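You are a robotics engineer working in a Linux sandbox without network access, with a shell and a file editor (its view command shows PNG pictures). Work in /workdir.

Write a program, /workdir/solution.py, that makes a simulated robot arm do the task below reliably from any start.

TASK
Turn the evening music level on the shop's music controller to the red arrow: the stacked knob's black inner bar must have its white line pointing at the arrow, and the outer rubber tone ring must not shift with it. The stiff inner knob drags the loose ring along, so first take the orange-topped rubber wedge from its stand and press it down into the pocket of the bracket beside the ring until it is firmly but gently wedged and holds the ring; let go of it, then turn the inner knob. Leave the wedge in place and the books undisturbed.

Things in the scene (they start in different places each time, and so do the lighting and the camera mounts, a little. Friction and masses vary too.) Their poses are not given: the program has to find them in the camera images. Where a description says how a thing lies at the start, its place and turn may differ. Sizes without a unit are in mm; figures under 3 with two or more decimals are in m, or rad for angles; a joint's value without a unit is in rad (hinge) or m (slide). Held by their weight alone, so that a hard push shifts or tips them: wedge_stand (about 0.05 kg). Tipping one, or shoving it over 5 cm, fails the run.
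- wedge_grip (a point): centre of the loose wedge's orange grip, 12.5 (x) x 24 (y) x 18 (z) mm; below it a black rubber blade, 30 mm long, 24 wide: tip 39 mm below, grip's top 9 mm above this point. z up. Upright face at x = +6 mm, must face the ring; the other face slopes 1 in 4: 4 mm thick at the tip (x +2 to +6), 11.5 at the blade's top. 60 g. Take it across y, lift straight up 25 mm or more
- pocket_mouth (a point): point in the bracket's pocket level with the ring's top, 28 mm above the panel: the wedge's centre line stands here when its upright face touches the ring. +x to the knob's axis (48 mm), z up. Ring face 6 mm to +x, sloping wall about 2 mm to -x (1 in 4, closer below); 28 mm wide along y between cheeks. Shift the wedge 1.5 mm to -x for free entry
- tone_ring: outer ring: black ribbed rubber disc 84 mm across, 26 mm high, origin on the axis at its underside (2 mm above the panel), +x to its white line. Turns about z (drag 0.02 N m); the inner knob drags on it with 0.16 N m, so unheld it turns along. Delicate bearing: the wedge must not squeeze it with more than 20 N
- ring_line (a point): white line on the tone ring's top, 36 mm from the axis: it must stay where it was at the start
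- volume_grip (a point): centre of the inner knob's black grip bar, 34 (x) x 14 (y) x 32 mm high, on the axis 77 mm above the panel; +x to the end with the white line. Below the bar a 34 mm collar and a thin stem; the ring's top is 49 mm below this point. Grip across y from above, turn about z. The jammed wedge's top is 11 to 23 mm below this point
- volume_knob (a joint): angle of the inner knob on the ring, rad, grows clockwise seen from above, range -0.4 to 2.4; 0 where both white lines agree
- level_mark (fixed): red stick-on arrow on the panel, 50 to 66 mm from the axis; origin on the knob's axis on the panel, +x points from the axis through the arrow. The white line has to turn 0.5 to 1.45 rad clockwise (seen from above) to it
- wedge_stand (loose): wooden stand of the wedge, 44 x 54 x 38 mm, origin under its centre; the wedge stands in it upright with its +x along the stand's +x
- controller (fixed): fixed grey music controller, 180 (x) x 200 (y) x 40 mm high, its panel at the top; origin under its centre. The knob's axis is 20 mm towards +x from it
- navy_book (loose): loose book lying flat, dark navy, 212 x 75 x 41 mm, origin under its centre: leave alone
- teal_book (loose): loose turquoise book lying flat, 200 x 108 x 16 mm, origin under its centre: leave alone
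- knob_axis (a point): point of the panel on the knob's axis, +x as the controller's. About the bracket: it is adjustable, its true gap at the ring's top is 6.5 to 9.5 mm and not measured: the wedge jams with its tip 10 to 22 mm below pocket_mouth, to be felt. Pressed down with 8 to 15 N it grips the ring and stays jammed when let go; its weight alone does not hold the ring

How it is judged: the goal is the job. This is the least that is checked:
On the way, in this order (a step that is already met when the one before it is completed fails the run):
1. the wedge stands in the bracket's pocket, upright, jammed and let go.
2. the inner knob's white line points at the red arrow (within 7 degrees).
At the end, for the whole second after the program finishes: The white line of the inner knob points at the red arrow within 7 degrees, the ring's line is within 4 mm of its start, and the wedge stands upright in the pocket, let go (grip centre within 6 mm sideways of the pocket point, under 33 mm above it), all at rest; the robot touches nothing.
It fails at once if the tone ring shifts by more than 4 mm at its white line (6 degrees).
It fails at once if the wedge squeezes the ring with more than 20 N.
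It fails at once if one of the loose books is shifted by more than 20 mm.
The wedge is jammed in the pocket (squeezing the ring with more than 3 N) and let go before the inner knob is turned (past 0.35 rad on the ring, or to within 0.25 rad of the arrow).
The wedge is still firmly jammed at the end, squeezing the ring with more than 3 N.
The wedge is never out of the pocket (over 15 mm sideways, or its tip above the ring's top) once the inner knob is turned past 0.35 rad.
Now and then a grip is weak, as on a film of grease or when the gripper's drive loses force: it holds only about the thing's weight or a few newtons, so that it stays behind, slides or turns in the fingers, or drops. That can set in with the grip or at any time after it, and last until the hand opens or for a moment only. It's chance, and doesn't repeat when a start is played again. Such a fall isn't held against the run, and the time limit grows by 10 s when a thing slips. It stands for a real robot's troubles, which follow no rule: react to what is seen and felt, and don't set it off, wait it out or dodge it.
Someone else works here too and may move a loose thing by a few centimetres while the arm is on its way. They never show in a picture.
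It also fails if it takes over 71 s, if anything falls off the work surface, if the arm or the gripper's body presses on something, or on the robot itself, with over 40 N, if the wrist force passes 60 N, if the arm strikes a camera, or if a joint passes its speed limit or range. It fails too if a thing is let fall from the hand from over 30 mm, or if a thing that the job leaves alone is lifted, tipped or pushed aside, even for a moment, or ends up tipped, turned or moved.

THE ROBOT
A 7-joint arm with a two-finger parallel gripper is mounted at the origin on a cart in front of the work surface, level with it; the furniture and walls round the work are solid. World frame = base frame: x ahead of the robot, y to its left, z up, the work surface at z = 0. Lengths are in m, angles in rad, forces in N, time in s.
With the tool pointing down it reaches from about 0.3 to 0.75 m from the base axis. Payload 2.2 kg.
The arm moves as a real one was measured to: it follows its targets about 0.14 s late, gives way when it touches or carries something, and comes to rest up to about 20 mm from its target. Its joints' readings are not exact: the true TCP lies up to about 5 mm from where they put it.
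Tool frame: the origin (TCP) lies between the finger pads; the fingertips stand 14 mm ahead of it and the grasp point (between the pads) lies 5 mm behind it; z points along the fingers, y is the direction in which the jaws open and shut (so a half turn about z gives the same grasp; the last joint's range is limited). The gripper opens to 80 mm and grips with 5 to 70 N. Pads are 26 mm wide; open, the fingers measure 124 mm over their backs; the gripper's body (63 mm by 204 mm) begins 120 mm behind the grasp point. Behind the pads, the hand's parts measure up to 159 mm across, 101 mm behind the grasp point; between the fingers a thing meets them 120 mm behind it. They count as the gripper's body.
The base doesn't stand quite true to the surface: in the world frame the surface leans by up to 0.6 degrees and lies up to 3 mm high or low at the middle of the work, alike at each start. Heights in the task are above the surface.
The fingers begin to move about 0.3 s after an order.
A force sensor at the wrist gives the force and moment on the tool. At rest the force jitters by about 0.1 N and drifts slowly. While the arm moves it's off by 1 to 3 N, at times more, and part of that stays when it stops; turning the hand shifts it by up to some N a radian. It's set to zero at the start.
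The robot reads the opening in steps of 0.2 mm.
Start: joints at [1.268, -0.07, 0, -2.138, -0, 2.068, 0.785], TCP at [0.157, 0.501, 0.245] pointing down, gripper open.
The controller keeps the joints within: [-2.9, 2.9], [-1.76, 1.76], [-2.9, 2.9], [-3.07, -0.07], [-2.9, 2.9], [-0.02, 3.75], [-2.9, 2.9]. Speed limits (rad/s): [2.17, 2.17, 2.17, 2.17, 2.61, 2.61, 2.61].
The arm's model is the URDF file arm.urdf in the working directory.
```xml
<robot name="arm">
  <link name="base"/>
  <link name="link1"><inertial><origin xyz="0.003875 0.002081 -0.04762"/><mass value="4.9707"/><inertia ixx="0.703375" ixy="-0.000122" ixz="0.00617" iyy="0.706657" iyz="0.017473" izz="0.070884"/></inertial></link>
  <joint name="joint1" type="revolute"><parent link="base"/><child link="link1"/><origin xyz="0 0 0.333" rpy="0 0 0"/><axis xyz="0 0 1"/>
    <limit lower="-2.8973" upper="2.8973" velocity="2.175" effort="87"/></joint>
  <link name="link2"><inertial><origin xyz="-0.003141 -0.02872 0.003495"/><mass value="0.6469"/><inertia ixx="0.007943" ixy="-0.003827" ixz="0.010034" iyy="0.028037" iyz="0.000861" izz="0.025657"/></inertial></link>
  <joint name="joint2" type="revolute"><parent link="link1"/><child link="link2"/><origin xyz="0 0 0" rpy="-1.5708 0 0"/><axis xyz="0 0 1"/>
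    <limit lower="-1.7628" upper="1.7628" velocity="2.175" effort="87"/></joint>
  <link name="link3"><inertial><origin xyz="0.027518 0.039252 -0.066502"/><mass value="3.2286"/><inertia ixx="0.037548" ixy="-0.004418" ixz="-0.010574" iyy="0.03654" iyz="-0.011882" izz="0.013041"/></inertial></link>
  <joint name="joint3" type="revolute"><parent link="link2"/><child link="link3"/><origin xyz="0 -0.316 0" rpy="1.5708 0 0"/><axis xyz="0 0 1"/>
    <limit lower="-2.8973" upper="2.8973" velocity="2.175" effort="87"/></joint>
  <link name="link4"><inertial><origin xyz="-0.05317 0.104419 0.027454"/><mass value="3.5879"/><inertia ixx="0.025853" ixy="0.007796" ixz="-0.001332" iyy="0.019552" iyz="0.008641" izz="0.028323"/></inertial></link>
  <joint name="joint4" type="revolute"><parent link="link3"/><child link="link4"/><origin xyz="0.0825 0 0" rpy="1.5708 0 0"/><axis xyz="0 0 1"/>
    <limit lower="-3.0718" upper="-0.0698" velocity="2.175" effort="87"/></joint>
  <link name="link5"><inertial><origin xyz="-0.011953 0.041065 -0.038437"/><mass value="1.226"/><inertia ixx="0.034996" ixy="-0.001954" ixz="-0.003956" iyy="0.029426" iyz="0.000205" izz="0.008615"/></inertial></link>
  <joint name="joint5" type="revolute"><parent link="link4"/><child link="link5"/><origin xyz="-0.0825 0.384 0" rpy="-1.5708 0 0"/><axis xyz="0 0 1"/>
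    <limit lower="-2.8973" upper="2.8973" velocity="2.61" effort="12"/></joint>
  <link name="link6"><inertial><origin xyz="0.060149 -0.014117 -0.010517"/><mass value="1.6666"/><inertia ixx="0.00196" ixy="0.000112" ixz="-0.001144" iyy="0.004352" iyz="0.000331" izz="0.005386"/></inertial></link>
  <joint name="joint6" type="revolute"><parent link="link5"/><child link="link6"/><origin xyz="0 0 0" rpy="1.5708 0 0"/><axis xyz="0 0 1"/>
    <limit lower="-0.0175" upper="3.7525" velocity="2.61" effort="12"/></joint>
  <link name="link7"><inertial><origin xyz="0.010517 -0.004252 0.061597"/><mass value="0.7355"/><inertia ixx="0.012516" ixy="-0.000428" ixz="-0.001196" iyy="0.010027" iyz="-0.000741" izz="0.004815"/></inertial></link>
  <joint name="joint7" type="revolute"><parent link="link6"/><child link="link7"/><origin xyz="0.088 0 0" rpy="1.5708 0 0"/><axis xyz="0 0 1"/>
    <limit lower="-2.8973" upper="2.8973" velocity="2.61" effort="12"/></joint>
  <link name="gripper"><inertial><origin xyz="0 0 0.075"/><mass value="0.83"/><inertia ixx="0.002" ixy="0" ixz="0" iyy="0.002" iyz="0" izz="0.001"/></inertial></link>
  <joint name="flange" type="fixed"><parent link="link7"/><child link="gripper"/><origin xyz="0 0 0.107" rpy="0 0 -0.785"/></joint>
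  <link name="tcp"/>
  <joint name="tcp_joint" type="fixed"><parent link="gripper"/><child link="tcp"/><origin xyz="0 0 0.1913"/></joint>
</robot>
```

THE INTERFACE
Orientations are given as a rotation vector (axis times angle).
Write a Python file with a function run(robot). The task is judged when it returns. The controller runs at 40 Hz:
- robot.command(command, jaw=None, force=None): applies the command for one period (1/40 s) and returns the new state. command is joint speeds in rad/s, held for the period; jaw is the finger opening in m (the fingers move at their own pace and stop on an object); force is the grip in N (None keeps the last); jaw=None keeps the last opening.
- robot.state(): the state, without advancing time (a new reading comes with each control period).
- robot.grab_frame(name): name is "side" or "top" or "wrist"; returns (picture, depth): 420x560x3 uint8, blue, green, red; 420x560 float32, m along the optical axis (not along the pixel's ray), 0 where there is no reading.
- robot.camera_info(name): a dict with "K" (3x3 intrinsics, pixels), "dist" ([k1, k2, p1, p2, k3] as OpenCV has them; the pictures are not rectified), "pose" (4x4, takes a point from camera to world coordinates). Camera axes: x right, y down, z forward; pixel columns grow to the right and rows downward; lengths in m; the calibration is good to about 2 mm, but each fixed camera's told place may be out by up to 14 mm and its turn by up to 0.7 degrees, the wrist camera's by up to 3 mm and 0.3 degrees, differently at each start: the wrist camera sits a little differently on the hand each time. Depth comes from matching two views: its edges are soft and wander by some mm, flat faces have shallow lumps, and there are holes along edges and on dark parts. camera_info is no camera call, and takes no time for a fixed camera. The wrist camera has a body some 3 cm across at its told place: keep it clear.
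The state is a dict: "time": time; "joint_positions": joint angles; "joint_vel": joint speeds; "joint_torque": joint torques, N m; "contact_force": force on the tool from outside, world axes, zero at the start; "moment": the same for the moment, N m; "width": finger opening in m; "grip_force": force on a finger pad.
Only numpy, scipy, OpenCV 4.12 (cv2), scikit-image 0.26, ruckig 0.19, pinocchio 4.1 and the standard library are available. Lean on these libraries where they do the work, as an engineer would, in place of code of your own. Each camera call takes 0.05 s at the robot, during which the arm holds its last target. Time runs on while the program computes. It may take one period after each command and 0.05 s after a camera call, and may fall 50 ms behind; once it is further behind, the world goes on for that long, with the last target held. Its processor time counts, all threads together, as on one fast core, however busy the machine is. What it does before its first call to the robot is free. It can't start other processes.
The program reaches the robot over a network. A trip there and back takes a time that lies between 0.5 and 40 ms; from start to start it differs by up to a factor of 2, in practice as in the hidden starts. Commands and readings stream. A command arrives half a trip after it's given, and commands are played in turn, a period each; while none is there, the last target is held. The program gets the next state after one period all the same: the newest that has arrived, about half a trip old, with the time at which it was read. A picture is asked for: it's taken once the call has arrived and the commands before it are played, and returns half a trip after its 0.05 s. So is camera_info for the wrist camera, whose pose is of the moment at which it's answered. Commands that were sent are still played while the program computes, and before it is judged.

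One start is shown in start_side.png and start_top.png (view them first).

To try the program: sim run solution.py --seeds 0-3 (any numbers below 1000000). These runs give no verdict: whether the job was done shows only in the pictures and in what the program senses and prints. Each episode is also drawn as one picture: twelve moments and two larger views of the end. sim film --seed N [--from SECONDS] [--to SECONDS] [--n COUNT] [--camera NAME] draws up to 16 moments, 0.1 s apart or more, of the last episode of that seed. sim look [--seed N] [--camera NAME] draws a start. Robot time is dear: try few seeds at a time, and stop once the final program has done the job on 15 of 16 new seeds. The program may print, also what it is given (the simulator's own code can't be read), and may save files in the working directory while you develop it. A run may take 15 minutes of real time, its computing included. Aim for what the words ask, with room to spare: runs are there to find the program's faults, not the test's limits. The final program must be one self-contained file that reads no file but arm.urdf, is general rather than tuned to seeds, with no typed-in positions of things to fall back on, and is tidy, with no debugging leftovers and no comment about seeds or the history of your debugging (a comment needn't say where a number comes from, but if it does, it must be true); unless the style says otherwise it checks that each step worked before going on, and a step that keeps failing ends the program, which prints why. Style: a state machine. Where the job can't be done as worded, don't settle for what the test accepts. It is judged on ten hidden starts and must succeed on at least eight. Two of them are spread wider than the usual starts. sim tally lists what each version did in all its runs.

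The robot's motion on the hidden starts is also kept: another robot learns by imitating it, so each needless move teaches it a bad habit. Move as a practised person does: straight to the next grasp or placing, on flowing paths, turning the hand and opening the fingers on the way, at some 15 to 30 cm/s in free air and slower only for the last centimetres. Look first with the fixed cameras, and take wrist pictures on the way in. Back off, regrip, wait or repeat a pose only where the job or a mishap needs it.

View /workdir/start_side.png

View /workdir/start_top.png

```bash
cd /workdir; ls -la; sim --help; sim run --help; sim look --help; sim film --help; nproc; python3 -V
```

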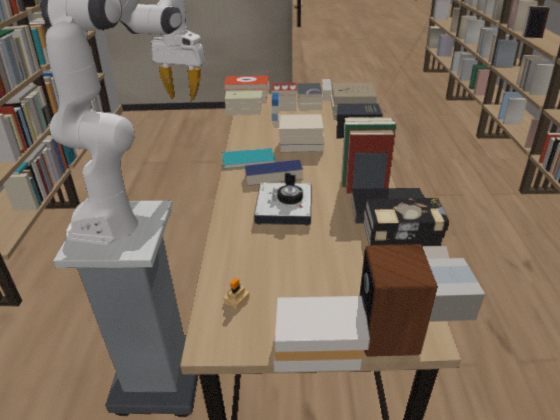

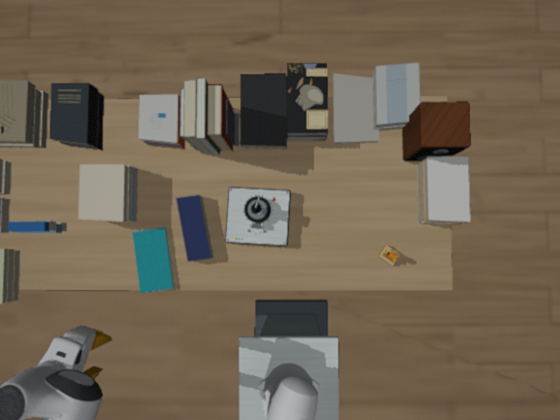

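```text
total 624
drwxr-xr-x  3 agent agent   4096 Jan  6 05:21 .
drwxr-xr-x 23 root  root    4096 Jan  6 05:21 ..
-rw-r--r--  1 agent agent   3568 Jan  1  1970 arm.urdf
drwxr-xr-x  2 agent agent   4096 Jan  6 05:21 pics
-rw-r--r--  1 agent agent 354683 Jan  1  1970 start_side.png
-rw-r--r--  1 agent agent 265698 Jan  1  1970 start_top.png
usage: sim [-h] {run,look,film,tally} ...

positional arguments:
  {run,look,film,tally}

options:
  -h, --help            show this help message and exit
usage: sim run [-h] [--seeds SEEDS] [--film] program

positional arguments:
  program

options:
  -h, --help     show this help message and exit
  --seeds SEEDS
  --film
usage: sim look [-h] [--seed SEED] [--camera CAMERA]

options:
  -h, --help       show this help message and exit
  --seed SEED
  --camera CAMERA
usage: sim film [-h] [--seed SEED] [--from START] [--to STOP] [--n N]
                [--camera CAMERA]

options:
  -h, --help       show this help message and exit
  --seed SEED
  --from START
  --to STOP
  --n N
  --camera CAMERA
4
Python 3.13.15
```

```bash
cd /workdir; mkdir -p d; cat > cap.py <<'E'
import numpy as np, pickle, os, time
def run(robot):
    out={}
    for n in ("top","side","wrist"):
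        im,d=robot.grab_frame(n); ci=robot.camera_info(n); out[n]=(im,d,ci)
        print(n,ci)
    out['state']=robot.state(); print(out['state'])
    i=0
    while os.path.exists(f'/workdir/d/cap{i}.pkl'): i+=1
    pickle.dump(out,open(f'/workdir/d/cap{i}.pkl','wb'))
E
time sim run cap.py --seeds 0-0; ls d pics
```

```text
seed 0: ran (1.51 s)
  peaks (forces smoothed over 0.04 s; joint_speed as a share of its limit): {'wrist_N': 0.03, 'joint_speed': 0.0}
  printed:
    top {'K': array([[431.48314072,   0.        , 288.64549964],
           [  0.        , 431.48314072, 213.05984889],
           [  0.        ,   0.        ,   1.        ]]), 'dist': array([-0.02753822,  0.        ,  0.        ,  0.        ,  0.        ]), 'pose': array([[-0.0030196 , -0.99809473,  0.06162622,  0.47943173],
           [-0.99997673,  0.00339081,  0.00591981,  0.00179879],
           [-0.0061175 , -0.06160691, -0.99808174,  1.41157425],
           [ 0.        ,  0.        ,  0.        ,  1.        ]])}
    side {'K': array([[465.15162425,   0.        , 287.93251902],
           [  0.        , 465.15162425, 208.23458909],
           [  0.        ,   0.        ,   1.        ]]), 'dist': array([-0.1111301,  0.       ,  0.       ,  0.       ,  0.       ]), 'pose': array([[ 0.99948443, -0.03071376, -0.00935631,  0.54640728],
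           [-0.00855448, -0.53561404,  0.84441958, -1.18553662],
           [-0.03094667, -0.84390418, -0.53560063,  0.84000998],
           [ 0.        ,  0.        ,  0.        ,  1.        ]])}
    wrist {'K': array([[396.8807451 ,   0.        , 282.01169723],
           [  0.        , 396.8807451 , 214.89470728],
           [  0.        ,   0.        ,   1.        ]]), 'dist': array([-0.10920413,  0.        ,  0.        ,  0.        ,  0.        ]), 'pose': array([[ 9.54630869e-01, -2.86740146e-01, -8.03740814e-02,
             1.80157847e-01],
           [-2.97790223e-01, -9.20052155e-01, -2.54607570e-01,
             5.75147361e-01],
           [-9.42135028e-04,  2.66990861e-01, -9.63698600e-01,
             4.15803493e-01],
           [ 0.00000000e+00,  0.00000000e+00,  0.00000000e+00,
             1.00000000e+00]])}
    {'time': 0.2, 'joint_positions': array([ 1.26800222e+00, -7.03373356e-02,  1.31231975e-06, -2.13925303e+00,
            1.73145521e-06,  2.06779737e+00,  7.84999769e-01]), 'joint_vel': array([ 2.48951395e-03,  8.09828689e-04,  5.59738978e-03, -9.64976739e-05,
            6.43744121e-04, -2.30247988e-04, -2.96553542e-04]), 'joint_torque': array([ -0.21448526, -28.00139776,  -0.29840323,  22.77893566,
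             0.55350198,   2.45197186,  -0.06906005]), 'contact_force': array([-0.26682506, -0.06497051, -0.29859544]), 'moment': array([-0.00911842, -0.00769259, -0.00404079]), 'grip_force': 0.0, 'width': 0.080472}
1 run
d:
cap0.pkl

pics:

real	0m4.655s
user	0m0.019s
sys	0m0.009s
```

```bash
cd /workdir; sim run cap.py --seeds 1-7 | grep seed; cat > v.py <<'E'
import pickle,cv2,numpy as np
def cloud(d,ci):
    v,u=np.mgrid[:420,:560]
    p=cv2.undistortPoints(np.stack([u,v],-1).reshape(-1,1,2).astype(np.float32),ci['K'],ci['dist']).reshape(420,560,2)
    P=np.dstack([p,np.ones((420,560))])*d[...,None]
    return P@ci['pose'][:3,:3].T+ci['pose'][:3,3]
if __name__=='__main__':
    T=[];S=[]
    for i in range(8):
        o=pickle.load(open(f'd/cap{i}.pkl','rb'))
        T.append(cv2.resize(o['top'][0][130:330,100:460],None,fx=2,fy=2,interpolation=cv2.INTER_CUBIC))
        S.append(o['side'][0])
    cv2.imwrite('pics/t.png',np.vstack([np.hstack(T[i:i+2]) for i in range(0,8,2)]))
    cv2.imwrite('pics/s.png',np.vstack([np.hstack(S[i:i+2]) for i in range(0,8,2)]))
E
python3 v.py; ls pics
```

View /workdir/pics/t.png

View /workdir/pics/s.png

```text
seed 1: ran (1.52 s)
seed 2: ran (1.52 s)
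seed 3: ran (1.55 s)
seed 4: ran (1.52 s)
seed 5: ran (1.5 s)
seed 6: ran (1.52 s)
seed 7: ran (1.51 s)
s.png
t.png
```

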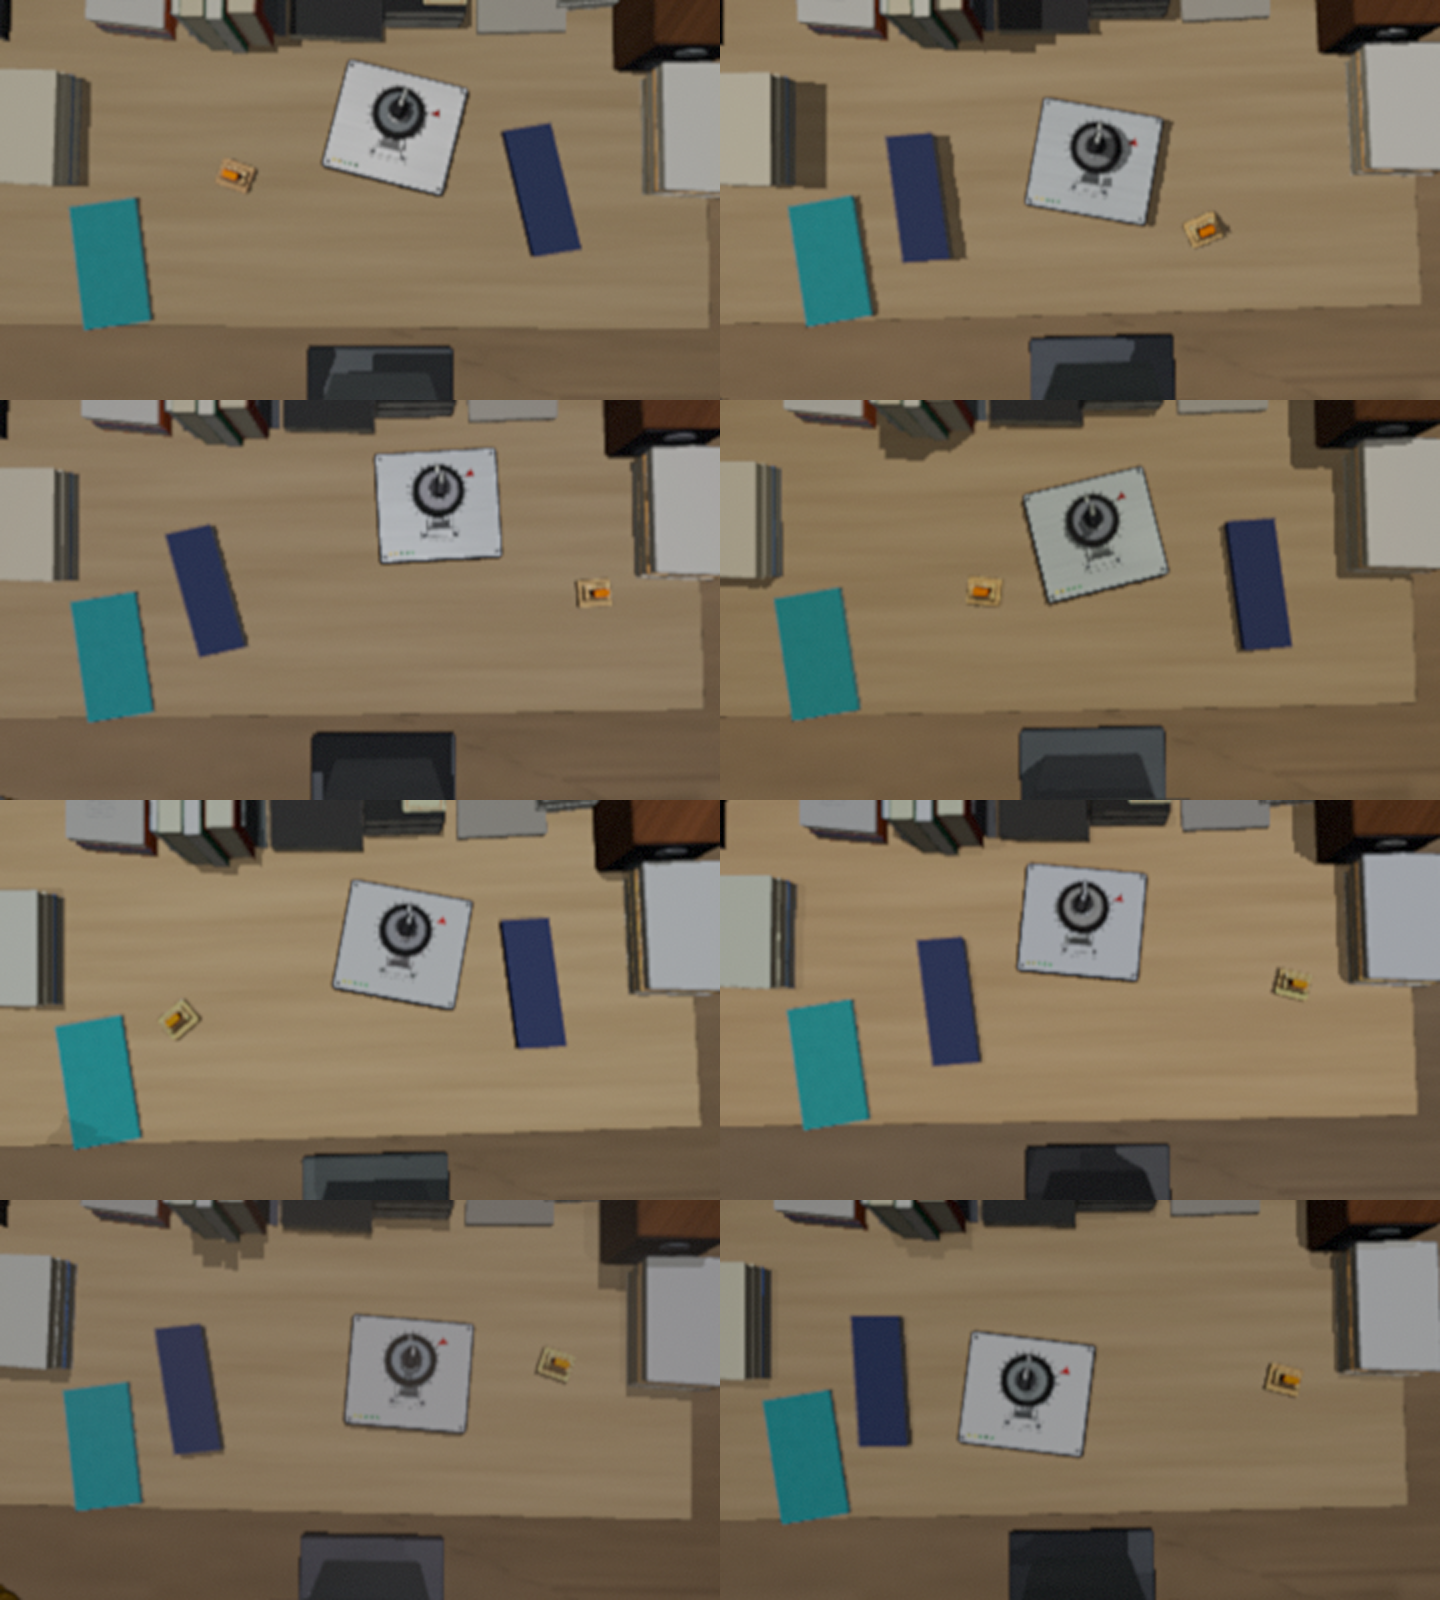

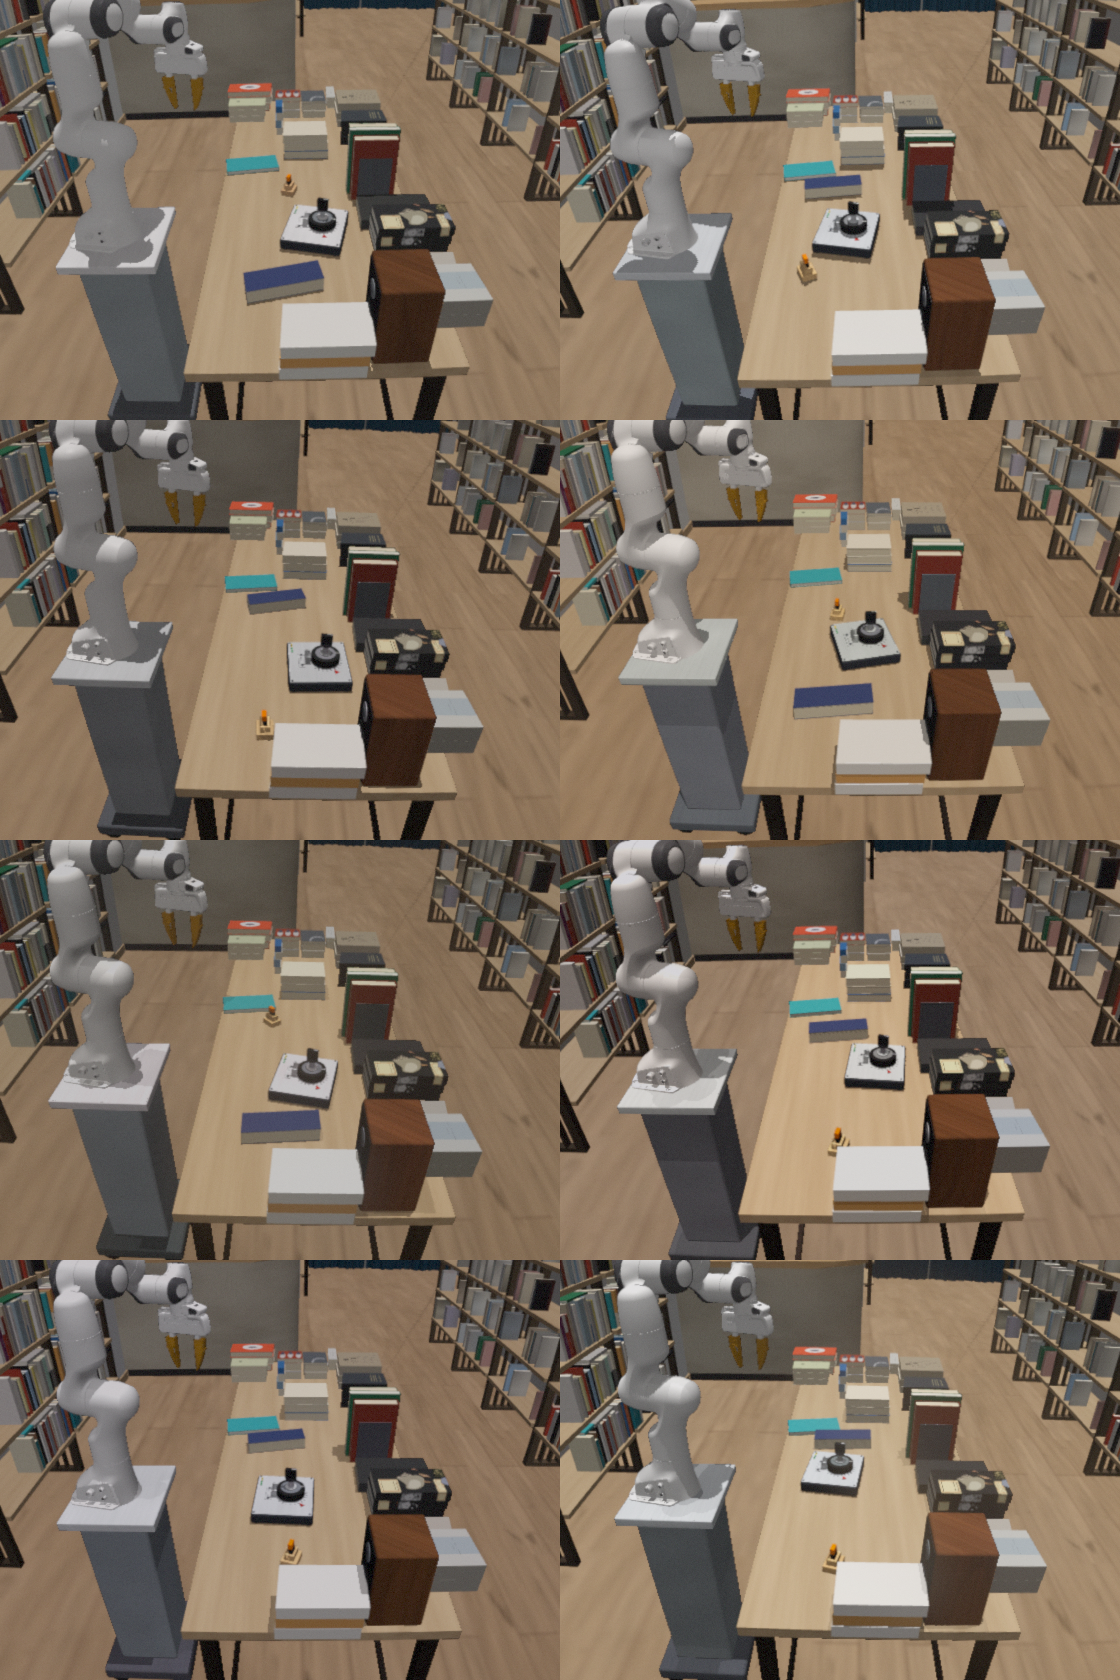

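```bash
cd /workdir; cat > a.py <<'E'
import pickle,cv2,numpy as np,pinocchio as pin
from v import cloud
np.set_printoptions(precision=4,suppress=True)
m=pin.buildModelFromUrdf('arm.urdf');D=m.createData();f=m.getFrameId('tcp')
H=[]
for i in range(8):
    o=pickle.load(open(f'd/cap{i}.pkl','rb'))
    pin.framesForwardKinematics(m,D,o['state']['joint_positions']);T=D.oMf[f].homogeneous
    X=np.linalg.inv(T)@o['wrist'][2]['pose']
    if i==0: print(T);print(X)
    print(X[:3,3],X[:3,2],o['wrist'][2]['K'][0],o['wrist'][2]['dist'][0])
    P=cloud(o['top'][1],o['top'][2])
    H.append(P)
P=H[0]
for x in np.arange(.3,.95,.05):
    print('%.2f'%x,' '.join('%4d'%(1000*np.percentile(np.r_[-.099,P[...,2][(abs(P[...,0]-x)<.025)&(abs(P[...,1]-y)<.025)&(P[...,2]<1)]],95)) for y in np.arange(.7,-.7,-.05)))
o=pickle.load(open('d/cap0.pkl','rb'))
z=cv2.applyColorMap(np.clip((P[...,2]+.02)/.16*255,0,255).astype(np.uint8),cv2.COLORMAP_JET)
d=cv2.applyColorMap(np.clip(o['wrist'][1]/.5*255,0,255).astype(np.uint8),cv2.COLORMAP_JET)
cv2.imwrite('pics/a.png',np.vstack([np.hstack([o['wrist'][0],d]),cv2.resize(z[130:330,100:460],(1120,622),interpolation=cv2.INTER_NEAREST)]))
E
python3 a.py
```

View /workdir/pics/a.png

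```text
[[ 0.2982  0.9545 -0.0003  0.1564]
 [ 0.9545 -0.2982 -0.0011  0.5006]
 [-0.0011 -0.     -1.      0.2446]
 [ 0.      0.      0.      1.    ]]
[[ 0.0004 -0.964  -0.2659  0.078 ]
 [ 1.      0.0006 -0.0008  0.0005]
 [ 0.0009 -0.2659  0.964  -0.1713]
 [ 0.      0.      0.      1.    ]]
[ 0.078   0.0005 -0.1713] [-0.2659 -0.0008  0.964 ] [396.8807   0.     282.0117] -0.10920412598182927
[ 0.078   0.0005 -0.1713] [-0.2659 -0.0008  0.964 ] [396.8807   0.     282.0117] -0.10920412598182927
[ 0.078   0.0005 -0.1713] [-0.2659 -0.0008  0.964 ] [396.8807   0.     282.0117] -0.10920412598182927
[ 0.078   0.0005 -0.1713] [-0.2659 -0.0008  0.964 ] [396.8807   0.     282.0117] -0.10920412598182927
[ 0.078   0.0005 -0.1713] [-0.2659 -0.0008  0.964 ] [396.8807   0.     282.0117] -0.10920412598182927
[ 0.078   0.0005 -0.1713] [-0.2659 -0.0008  0.964 ] [396.8807   0.     282.0117] -0.10920412598182927
[ 0.078   0.0005 -0.1713] [-0.2659 -0.0008  0.964 ] [396.8807   0.     282.0117] -0.10920412598182927
[ 0.078   0.0005 -0.1713] [-0.2659 -0.0008  0.964 ] [396.8807   0.     282.0117] -0.10920412598182927
0.30   16   14   14   13   24   33   28   14   15   12   13   13   11   11   10   10    9   13    9   11    8   10   10    8    8   -4 -104 -145
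0.35   18   17   15   17   31   34   31   14   16   15   14   13   13   12   11   11    9   12   12   11   10   10    9    9    8   -9  -99  -99
0.40   17   17   15   16   32   34   31   15   13   14   15   12   11   12   11   12   11   11    9   25   11    9    8    8    9  -11 -100 -122
0.45   17   18   17   16   30   31   31   15   13   12   12   13   12   10   11   12   10    9   11   49   49    9    8    8    6  -19  -99  -99
0.50   16   15   16   14   27   30   29   15   13   13   11   12   11   11   11   13   23   10   42   49   48   10   10   87  105   64  -58  -99
0.55   33  115  117  116  114   14   12   11   12   68   36   11   46   47   47   48   47    9   46   49   45    6   99  115  114  114  -99 -105
0.60   29  114  117  115  113   13   13   13   12   14   11   13   48   48   72   73   48    8   48   49   13    8   85  111  114  114  -99  -99
0.65   24  114  115  115  112   15   12   10   11    9   12   10   40   49  129  119   49   12   10   31    8    7   68  113  113  112   24  -99
0.70   26  112  116  113  110   14   13   11   12   11   11   10   10   47   68   70   46   13    8    6    9    7  190  208  203  111   -4  -99
0.75   14   26   19   20   13   12   13   10  213  246  224    8   15   41   25    7    5    7    7    8    7   62  224  225  224  175  -99  -99
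0.80  123  121  113   12   19  114  115  113  245  250  234   43   46   45   98  100  100   43   31   32   48   30  222  223  223  -99  -99  -99
0.85  124  122  117    9   35  116  117  113  242  248  232  116   45   45  100  103  101   72   30   31   93   92  223  224  223  -99  -99  -99
0.90  122  121  116   11   31  117  115  114  243  248  235  114   43   46   99  103  103   39   30   30   90   95   96   54   92   -4  -99  -99
```

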